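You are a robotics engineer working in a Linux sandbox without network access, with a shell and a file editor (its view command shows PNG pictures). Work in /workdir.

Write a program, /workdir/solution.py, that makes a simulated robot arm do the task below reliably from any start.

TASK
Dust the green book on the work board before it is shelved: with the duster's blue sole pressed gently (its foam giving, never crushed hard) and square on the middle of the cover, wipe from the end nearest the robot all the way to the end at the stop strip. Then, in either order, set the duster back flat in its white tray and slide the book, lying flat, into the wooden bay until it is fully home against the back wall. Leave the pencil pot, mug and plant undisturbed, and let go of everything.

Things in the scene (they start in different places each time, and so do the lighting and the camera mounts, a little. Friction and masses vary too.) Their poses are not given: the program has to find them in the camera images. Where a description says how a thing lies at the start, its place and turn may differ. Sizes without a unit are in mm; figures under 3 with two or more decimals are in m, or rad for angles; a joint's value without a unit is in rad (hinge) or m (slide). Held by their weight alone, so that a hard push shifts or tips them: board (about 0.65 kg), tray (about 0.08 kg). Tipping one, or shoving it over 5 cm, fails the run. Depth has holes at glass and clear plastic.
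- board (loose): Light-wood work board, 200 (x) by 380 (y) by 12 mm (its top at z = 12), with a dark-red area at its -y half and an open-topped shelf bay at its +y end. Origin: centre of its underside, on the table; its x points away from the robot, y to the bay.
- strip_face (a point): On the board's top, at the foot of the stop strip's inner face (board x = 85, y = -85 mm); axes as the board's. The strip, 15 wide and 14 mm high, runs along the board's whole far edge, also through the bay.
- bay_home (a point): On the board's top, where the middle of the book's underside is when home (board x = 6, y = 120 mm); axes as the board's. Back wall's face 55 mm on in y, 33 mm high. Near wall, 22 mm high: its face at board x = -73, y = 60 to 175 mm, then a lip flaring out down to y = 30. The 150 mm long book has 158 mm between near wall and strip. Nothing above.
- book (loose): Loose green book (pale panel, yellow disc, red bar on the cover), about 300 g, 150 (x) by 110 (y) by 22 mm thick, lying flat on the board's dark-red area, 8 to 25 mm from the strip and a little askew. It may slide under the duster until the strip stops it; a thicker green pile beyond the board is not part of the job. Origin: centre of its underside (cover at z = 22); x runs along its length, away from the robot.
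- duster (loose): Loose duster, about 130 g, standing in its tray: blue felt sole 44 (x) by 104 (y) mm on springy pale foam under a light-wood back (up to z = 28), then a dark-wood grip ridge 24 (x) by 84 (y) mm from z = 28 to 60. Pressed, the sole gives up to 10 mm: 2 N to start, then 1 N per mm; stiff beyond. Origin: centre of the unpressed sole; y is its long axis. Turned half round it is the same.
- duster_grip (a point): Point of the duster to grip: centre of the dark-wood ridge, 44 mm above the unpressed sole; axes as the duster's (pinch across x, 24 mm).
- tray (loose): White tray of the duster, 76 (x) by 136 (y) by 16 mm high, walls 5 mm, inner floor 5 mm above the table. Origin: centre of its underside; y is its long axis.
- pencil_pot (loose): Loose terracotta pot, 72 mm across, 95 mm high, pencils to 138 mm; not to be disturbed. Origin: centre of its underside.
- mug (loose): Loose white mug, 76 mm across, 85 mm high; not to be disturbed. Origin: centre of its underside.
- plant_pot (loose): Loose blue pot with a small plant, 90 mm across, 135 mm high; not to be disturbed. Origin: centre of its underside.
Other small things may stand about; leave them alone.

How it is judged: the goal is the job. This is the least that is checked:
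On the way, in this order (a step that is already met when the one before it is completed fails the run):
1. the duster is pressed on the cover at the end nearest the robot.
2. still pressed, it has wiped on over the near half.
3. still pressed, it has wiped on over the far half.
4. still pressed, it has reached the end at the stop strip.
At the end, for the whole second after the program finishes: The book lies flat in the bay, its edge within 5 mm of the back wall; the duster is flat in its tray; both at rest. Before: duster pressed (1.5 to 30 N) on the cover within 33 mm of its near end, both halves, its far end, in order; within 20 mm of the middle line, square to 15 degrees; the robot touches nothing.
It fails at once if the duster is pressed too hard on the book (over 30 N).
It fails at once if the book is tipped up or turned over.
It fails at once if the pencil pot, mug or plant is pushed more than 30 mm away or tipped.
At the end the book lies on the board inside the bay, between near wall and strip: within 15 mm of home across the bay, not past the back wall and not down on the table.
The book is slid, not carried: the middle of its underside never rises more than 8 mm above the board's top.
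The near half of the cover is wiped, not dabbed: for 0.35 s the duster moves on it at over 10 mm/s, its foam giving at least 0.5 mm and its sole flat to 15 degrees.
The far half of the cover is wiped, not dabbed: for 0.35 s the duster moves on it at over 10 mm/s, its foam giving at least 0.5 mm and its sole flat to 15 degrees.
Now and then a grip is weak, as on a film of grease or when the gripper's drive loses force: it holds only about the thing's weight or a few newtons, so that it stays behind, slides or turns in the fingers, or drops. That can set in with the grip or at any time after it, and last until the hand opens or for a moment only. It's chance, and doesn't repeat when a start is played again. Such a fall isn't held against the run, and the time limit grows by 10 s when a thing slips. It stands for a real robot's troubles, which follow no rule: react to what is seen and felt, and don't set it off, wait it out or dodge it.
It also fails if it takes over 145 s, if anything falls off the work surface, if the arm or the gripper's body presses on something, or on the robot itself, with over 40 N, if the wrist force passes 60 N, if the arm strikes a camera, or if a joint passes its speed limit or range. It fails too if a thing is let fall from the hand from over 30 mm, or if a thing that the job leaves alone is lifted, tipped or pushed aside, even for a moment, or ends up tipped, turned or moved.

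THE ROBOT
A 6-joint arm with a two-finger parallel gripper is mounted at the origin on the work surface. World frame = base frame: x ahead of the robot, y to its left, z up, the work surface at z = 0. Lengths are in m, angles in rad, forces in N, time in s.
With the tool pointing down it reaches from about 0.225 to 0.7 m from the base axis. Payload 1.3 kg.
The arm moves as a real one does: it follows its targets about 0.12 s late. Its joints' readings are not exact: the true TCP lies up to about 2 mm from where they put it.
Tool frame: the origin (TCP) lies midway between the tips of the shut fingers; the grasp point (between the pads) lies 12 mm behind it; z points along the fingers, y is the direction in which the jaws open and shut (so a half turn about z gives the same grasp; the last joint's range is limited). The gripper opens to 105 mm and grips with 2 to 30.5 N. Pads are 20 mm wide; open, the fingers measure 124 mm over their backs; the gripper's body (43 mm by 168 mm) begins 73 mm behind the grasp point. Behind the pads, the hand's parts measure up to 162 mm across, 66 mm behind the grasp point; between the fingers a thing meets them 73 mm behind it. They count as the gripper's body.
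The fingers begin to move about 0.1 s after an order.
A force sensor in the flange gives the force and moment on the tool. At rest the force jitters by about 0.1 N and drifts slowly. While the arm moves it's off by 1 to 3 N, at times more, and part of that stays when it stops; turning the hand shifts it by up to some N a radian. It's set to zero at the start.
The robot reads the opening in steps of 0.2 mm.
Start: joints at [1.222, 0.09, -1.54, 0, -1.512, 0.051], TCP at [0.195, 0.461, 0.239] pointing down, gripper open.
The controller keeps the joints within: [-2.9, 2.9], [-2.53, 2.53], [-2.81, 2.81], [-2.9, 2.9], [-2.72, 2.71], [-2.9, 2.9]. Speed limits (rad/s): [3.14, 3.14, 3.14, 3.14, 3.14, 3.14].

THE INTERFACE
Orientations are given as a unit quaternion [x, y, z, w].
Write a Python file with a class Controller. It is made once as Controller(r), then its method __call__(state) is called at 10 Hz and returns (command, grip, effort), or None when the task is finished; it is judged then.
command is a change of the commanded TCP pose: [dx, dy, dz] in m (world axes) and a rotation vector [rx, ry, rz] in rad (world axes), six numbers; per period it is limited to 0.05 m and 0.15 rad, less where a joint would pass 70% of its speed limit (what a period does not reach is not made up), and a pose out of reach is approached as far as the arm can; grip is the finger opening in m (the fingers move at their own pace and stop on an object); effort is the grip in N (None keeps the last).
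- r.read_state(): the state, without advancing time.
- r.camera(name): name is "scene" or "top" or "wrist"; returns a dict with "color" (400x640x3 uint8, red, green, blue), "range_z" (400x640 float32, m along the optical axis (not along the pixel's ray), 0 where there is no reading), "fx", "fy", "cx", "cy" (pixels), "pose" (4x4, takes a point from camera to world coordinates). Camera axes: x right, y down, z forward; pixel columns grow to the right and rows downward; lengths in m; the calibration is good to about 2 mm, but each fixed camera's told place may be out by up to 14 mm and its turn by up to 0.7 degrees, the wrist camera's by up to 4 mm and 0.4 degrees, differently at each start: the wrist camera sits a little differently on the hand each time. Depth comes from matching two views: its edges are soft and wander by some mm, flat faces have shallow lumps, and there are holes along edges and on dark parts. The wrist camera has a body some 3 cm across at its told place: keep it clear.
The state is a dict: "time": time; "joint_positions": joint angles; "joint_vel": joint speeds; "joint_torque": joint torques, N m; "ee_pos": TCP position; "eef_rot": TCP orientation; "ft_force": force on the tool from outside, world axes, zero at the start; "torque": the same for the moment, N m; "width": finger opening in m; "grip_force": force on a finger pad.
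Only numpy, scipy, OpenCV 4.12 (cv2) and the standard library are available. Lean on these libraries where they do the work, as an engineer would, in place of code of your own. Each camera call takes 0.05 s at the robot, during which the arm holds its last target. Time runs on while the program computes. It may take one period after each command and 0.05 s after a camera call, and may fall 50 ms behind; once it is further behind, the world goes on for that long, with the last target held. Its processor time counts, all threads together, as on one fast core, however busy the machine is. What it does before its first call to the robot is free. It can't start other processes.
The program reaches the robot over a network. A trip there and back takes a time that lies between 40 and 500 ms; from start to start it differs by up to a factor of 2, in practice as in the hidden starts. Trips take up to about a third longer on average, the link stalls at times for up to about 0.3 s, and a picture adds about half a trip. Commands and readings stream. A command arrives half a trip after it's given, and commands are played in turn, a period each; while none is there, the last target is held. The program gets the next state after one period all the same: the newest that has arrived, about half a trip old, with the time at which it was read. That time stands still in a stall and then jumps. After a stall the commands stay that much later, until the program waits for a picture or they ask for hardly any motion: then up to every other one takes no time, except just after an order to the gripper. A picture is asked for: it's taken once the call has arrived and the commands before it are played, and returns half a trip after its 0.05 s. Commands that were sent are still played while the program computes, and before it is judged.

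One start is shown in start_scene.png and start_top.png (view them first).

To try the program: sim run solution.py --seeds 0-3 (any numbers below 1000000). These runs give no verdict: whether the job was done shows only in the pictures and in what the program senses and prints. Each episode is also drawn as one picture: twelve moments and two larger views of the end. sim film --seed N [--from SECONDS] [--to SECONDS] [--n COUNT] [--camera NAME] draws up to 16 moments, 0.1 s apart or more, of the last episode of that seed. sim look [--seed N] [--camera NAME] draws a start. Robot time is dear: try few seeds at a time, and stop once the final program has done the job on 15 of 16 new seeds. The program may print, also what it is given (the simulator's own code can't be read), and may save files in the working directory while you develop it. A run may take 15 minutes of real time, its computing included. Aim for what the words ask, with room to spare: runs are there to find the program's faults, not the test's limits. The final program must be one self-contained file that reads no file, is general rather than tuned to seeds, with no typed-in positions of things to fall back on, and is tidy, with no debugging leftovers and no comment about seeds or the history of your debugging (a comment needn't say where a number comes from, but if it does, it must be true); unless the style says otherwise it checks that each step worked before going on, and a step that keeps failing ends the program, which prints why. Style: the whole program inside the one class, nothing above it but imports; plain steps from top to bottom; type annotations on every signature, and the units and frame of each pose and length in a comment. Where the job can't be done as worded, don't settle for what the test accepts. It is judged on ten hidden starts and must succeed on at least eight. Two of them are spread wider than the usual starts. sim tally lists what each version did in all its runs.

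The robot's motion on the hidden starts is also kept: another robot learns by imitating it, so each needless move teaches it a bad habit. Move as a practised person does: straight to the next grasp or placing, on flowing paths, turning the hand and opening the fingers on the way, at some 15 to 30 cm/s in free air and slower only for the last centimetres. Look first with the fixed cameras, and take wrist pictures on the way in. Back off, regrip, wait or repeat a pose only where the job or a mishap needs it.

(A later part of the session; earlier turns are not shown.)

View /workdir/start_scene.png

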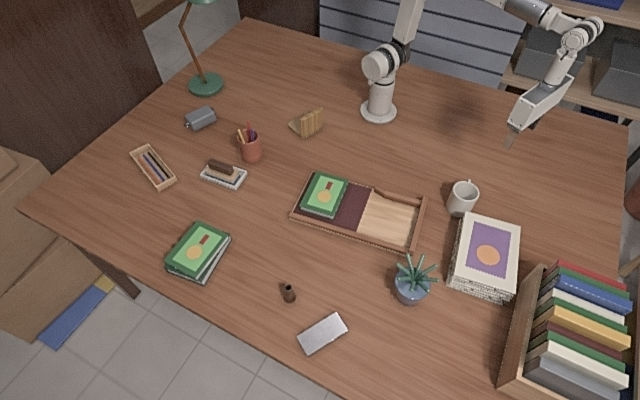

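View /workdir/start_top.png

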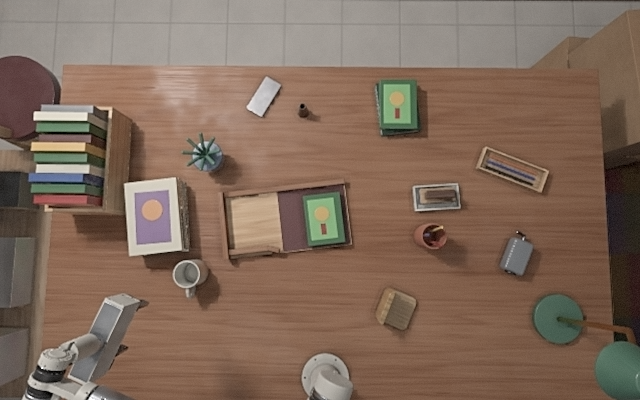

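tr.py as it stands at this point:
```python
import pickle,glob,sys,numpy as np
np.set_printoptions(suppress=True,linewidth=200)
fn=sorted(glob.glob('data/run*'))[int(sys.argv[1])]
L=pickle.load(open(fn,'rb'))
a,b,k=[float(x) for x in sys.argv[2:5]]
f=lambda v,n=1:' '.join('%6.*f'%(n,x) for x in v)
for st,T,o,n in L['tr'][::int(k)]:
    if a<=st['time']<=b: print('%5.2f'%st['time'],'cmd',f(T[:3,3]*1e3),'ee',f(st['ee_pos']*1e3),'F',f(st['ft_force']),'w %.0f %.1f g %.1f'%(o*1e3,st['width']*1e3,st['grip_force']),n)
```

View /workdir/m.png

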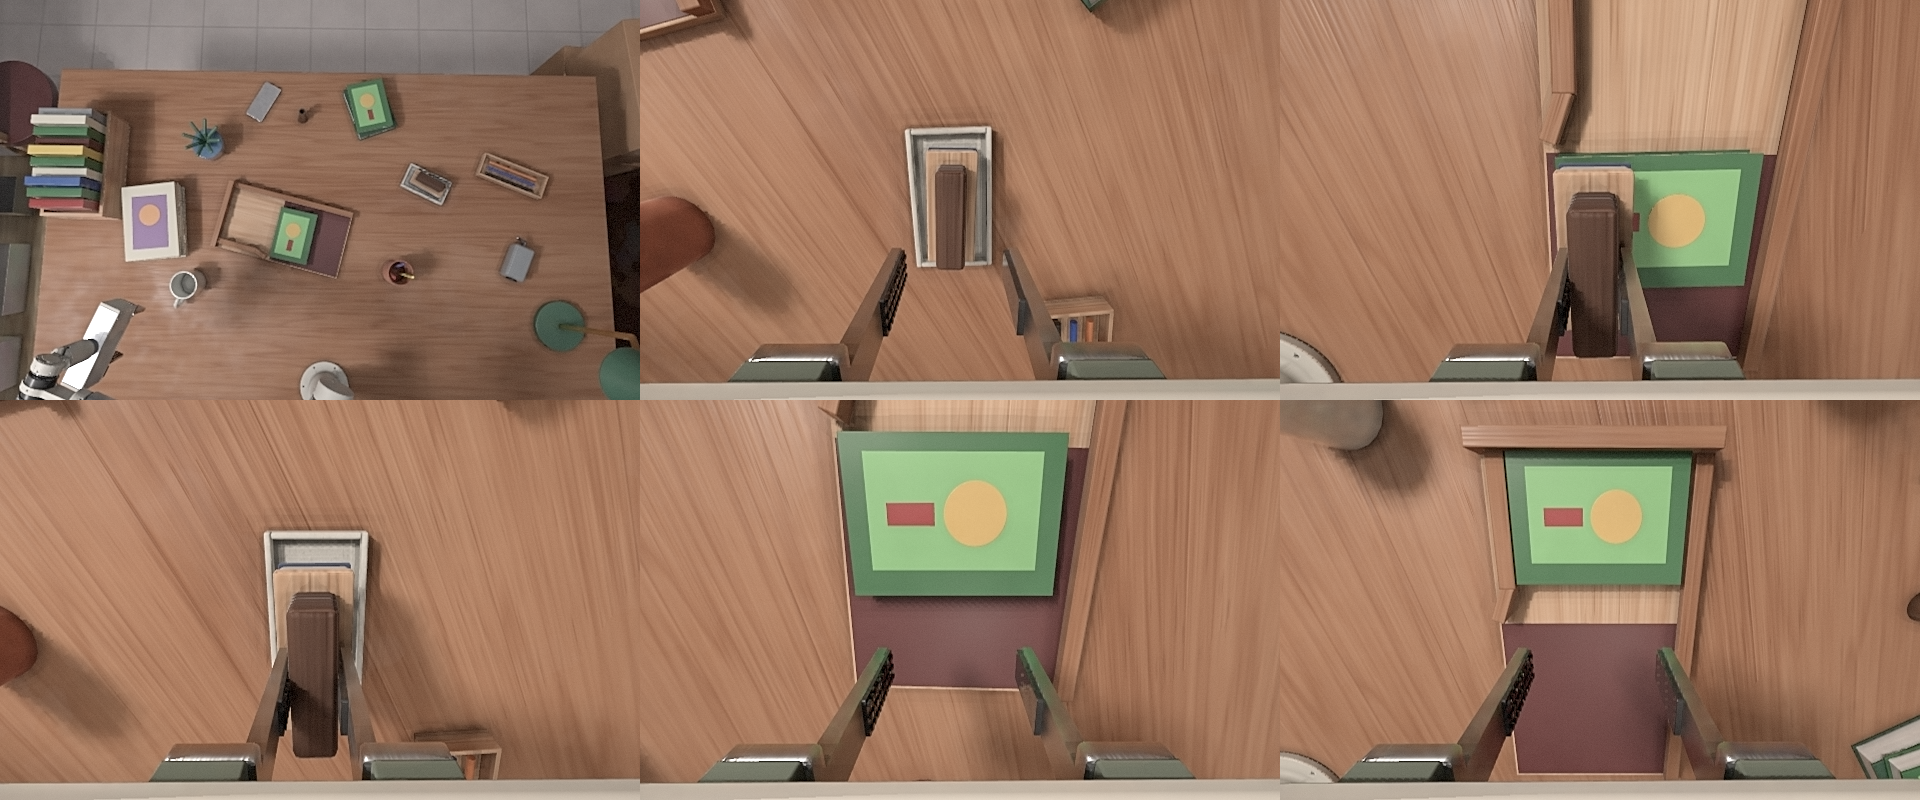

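```bash
cd /workdir; cat > w.py <<'E'
import pickle,glob,sys,cv2,numpy as np
def warp(c,B,z,xr,yr,s=4):
    x,y=np.meshgrid(np.arange(*xr,1/s),np.arange(yr[1],yr[0],-1/s))
    P=np.stack([x/1e3,y/1e3,0*x+z,0*x+1],-1)@(np.linalg.inv(c['pose'])@B).T
    return cv2.remap(c['color'][...,::-1].copy(),np.float32(P[...,0]/P[...,2]*c['fx']+c['cx']),np.float32(P[...,1]/P[...,2]*c['fy']+c['cy']),cv2.INTER_CUBIC)
ims=[]
for i in (0,1):
    L=pickle.load(open(sorted(glob.glob('data/run*'))[i],'rb'))
    c=L['pics'][-2][1];B=L['pics'][-1][4]['board']
    im=warp(c,B,.034,(-110,110),(10,200))
    for x in (-100,-85,-73,85): im[::4,(x+110)*4]=255
    for y in (30,60,175): im[(200-y)*4,::4]=255
    ims.append(im)
cv2.imwrite('m.png',np.hstack(ims))
E
python3 w.py; python3 tr.py 1 11 16 2;  python3 tr.py 1 24 29 2
```

View /workdir/m.png

```text
11.05 cmd  524.9   87.1   75.5 ee  523.7   92.9   89.3 F    1.9    2.4   -1.2 w 0 23.9 g 18.0 wipe/move
11.23 cmd  525.5   84.4   64.3 ee  523.7   93.0   89.3 F    1.9    2.1   -1.2 w 0 23.9 g 18.0 wipe/move
11.43 cmd  525.5   84.4   59.3 ee  523.8   93.1   88.7 F    2.0    2.2   -1.6 w 0 23.9 g 18.0 wipe/move
11.62 cmd  525.5   84.4   58.7 ee  526.9   89.9   81.0 F    1.5    1.8   -1.2 w 0 23.9 g 18.0 wipe/move
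11.84 cmd  525.5   84.4   58.7 ee  525.7   84.9   66.1 F    1.5    1.7   -0.5 w 0 23.9 g 18.0 wipe/wait
12.03 cmd  525.5   84.4   58.7 ee  526.1   84.7   61.9 F    0.0    2.0    3.7 w 0 23.9 g 18.0 wipe/wait
12.24 cmd  525.5   84.4   58.7 ee  526.1   84.6   60.1 F   -0.0    2.1    4.0 w 0 23.9 g 18.0 wipe/wait
12.41 cmd  525.5   84.4   58.7 ee  526.1   84.5   59.7 F    0.3    2.1    4.0 w 0 23.9 g 18.0 wipe/wait
12.65 cmd  525.5   84.4   58.7 ee  526.1   84.5   59.4 F    1.1    2.2    4.2 w 0 23.9 g 18.0 wipe/wait
12.84 cmd  529.9   85.2   58.7 ee  526.1   84.6   59.3 F    1.6    2.3    3.8 w 0 23.9 g 18.0 wipe/move
13.05 cmd  542.1   87.4   58.7 ee  526.1   84.6   59.2 F    1.5    2.2    4.1 w 0 23.9 g 18.0 wipe/move
13.23 cmd  555.4   89.7   58.7 ee  526.1   84.6   59.2 F    1.8    2.1    4.1 w 0 23.9 g 18.0 wipe/move
13.42 cmd  568.6   92.1   58.7 ee  526.1   84.6   58.2 F    2.5    2.2    4.7 w 0 23.9 g 18.7 wipe/move
13.65 cmd  581.9   94.4   58.7 ee  533.4   85.8   56.8 F   -1.2    1.7    5.3 w 0 23.9 g 19.3 wipe/move
13.84 cmd  595.2   96.8   58.7 ee  546.1   88.0   56.8 F   -1.5    1.7    4.6 w 0 23.9 g 19.3 wipe/move
13.96 cmd  608.5   99.1   58.7 ee  553.8   89.4   56.8 F   -2.2    2.5    6.0 w 0 23.9 g 19.3 wipe/move
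14.23 cmd  621.8  101.5   58.7 ee  572.2   92.6   56.9 F   -2.1    1.5    6.8 w 0 23.9 g 19.3 wipe/move
14.45 cmd  635.0  103.8   58.7 ee  586.6   95.2   56.9 F   -2.8    2.6    5.2 w 0 23.9 g 19.3 wipe/move
14.63 cmd  648.3  106.2   58.7 ee  598.8   97.4   56.9 F   -1.5    2.0    5.5 w 0 23.9 g 19.3 wipe/move
14.83 cmd  657.2  107.8   58.7 ee  612.2   99.8   57.0 F   -1.6    1.9    5.6 w 0 23.9 g 19.3 wipe/move
14.99 cmd  658.3  108.0   58.7 ee  622.8  101.6   57.0 F   -1.6    1.5    6.0 w 0 23.9 g 19.3 wipe/move
15.20 cmd  658.3  108.0   66.5 ee  636.7  104.1   57.1 F   -1.8    1.2    4.4 w 0 23.9 g 19.3 return_duster/move
15.38 cmd  649.8   94.6   80.8 ee  648.4  106.2   57.0 F   -0.8    1.0    5.8 w 0 23.9 g 19.5 return_duster/move
15.58 cmd  625.0   55.1   83.3 ee  655.3  107.4   56.8 F   -2.0    1.3    5.2 w 0 23.9 g 19.9 return_duster/move
15.84 cmd  596.8   10.4   83.2 ee  656.0  107.5   58.0 F    0.1    1.7    3.7 w 0 23.9 g 19.9 return_duster/move
24.07 cmd  598.5   19.5   35.0 ee  594.8   19.1   92.0 F    1.5    2.3    0.4 w 70 69.9 g 0.0 shelve/move
24.27 cmd  598.3   20.8   21.9 ee  598.1   19.3   81.3 F    2.6    1.9    1.4 w 70 69.9 g 0.0 shelve/move
24.43 cmd  597.4   26.7   18.0 ee  597.6   19.3   63.9 F    2.3    1.6   -0.1 w 70 69.9 g 0.0 shelve/move
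24.67 cmd  598.6   37.5   18.0 ee  598.5   19.5   40.8 F    1.6    3.0   -0.2 w 70 69.9 g 0.0 shelve/move
24.82 cmd  602.9   52.1   18.0 ee  598.4   19.8   28.5 F    1.7    2.7   -0.2 w 70 69.9 g 0.0 shelve/move
25.07 cmd  606.2   68.2   18.0 ee  597.6   24.4   18.9 F    2.1    1.8    0.2 w 70 69.9 g 0.0 shelve/move
25.27 cmd  604.4   89.2   18.0 ee  597.3   32.9   17.9 F    2.3   -1.0    3.7 w 70 69.9 g 1.6 shelve/move
25.42 cmd  600.2  112.3   18.0 ee  599.4   42.1   17.7 F    0.5   -0.4    3.3 w 70 69.9 g 1.3 shelve/move
25.68 cmd  596.0  135.4   18.0 ee  605.1   63.2   17.7 F    2.1   -0.6    0.9 w 70 69.9 g 1.1 shelve/move
25.82 cmd  591.8  158.6   18.0 ee  605.6   77.7   17.7 F    2.5    0.2    1.1 w 70 69.9 g 0.9 shelve/move
26.07 cmd  587.6  181.7   18.0 ee  601.6  105.1   17.7 F    3.9    0.1    1.0 w 70 69.9 g 0.9 shelve/move
26.27 cmd  583.4  204.6   18.0 ee  597.3  126.9   17.7 F    3.2   -0.5    0.2 w 70 69.9 g 0.9 shelve/move
26.48 cmd  580.3  221.5   18.0 ee  592.9  149.3   18.0 F    2.0    2.1   -2.2 w 70 69.9 g 0.6 shelve/move
26.66 cmd  578.8  230.3   18.0 ee  589.4  170.6   18.2 F    2.1    1.1   -0.9 w 70 69.9 g 0.6 shelve/move
26.80 cmd  577.8  235.4   18.0 ee  586.6  186.9   18.2 F    1.1    0.5   -0.6 w 70 69.9 g 0.5 shelve/move
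27.07 cmd  577.7  236.1   18.0 ee  581.6  215.0   18.3 F    1.7    1.8   -0.6 w 70 69.9 g 0.5 shelve/move
27.26 cmd  578.1  233.9   18.9 ee  579.5  226.5   18.3 F    1.8    0.9   -0.8 w 70 69.9 g 0.6 shelve/move
27.48 cmd  579.0  228.7   25.8 ee  578.1  233.5   18.3 F    1.7   -0.3   -0.7 w 70 69.9 g 1.3 shelve/move
27.63 cmd  579.4  226.7   59.1 ee  578.0  235.0   18.3 F    2.0   -0.6   -0.7 w 70 69.9 g 1.4 shelve/move
27.88 cmd  579.4  226.7  106.5 ee  577.9  235.3   18.3 F    2.5   -0.3   -1.3 w 70 69.9 g 1.3 shelve/move
28.07 cmd  579.4  226.7  138.1 ee  577.5  233.5   19.2 F    2.3    2.3   -0.3 w 70 69.9 g 0.0 shelve/move
28.21 cmd  579.4  226.7  142.0 ee  577.1  229.0   30.0 F    1.7    3.0   -0.7 w 70 69.9 g 0.0 shelve/move
```

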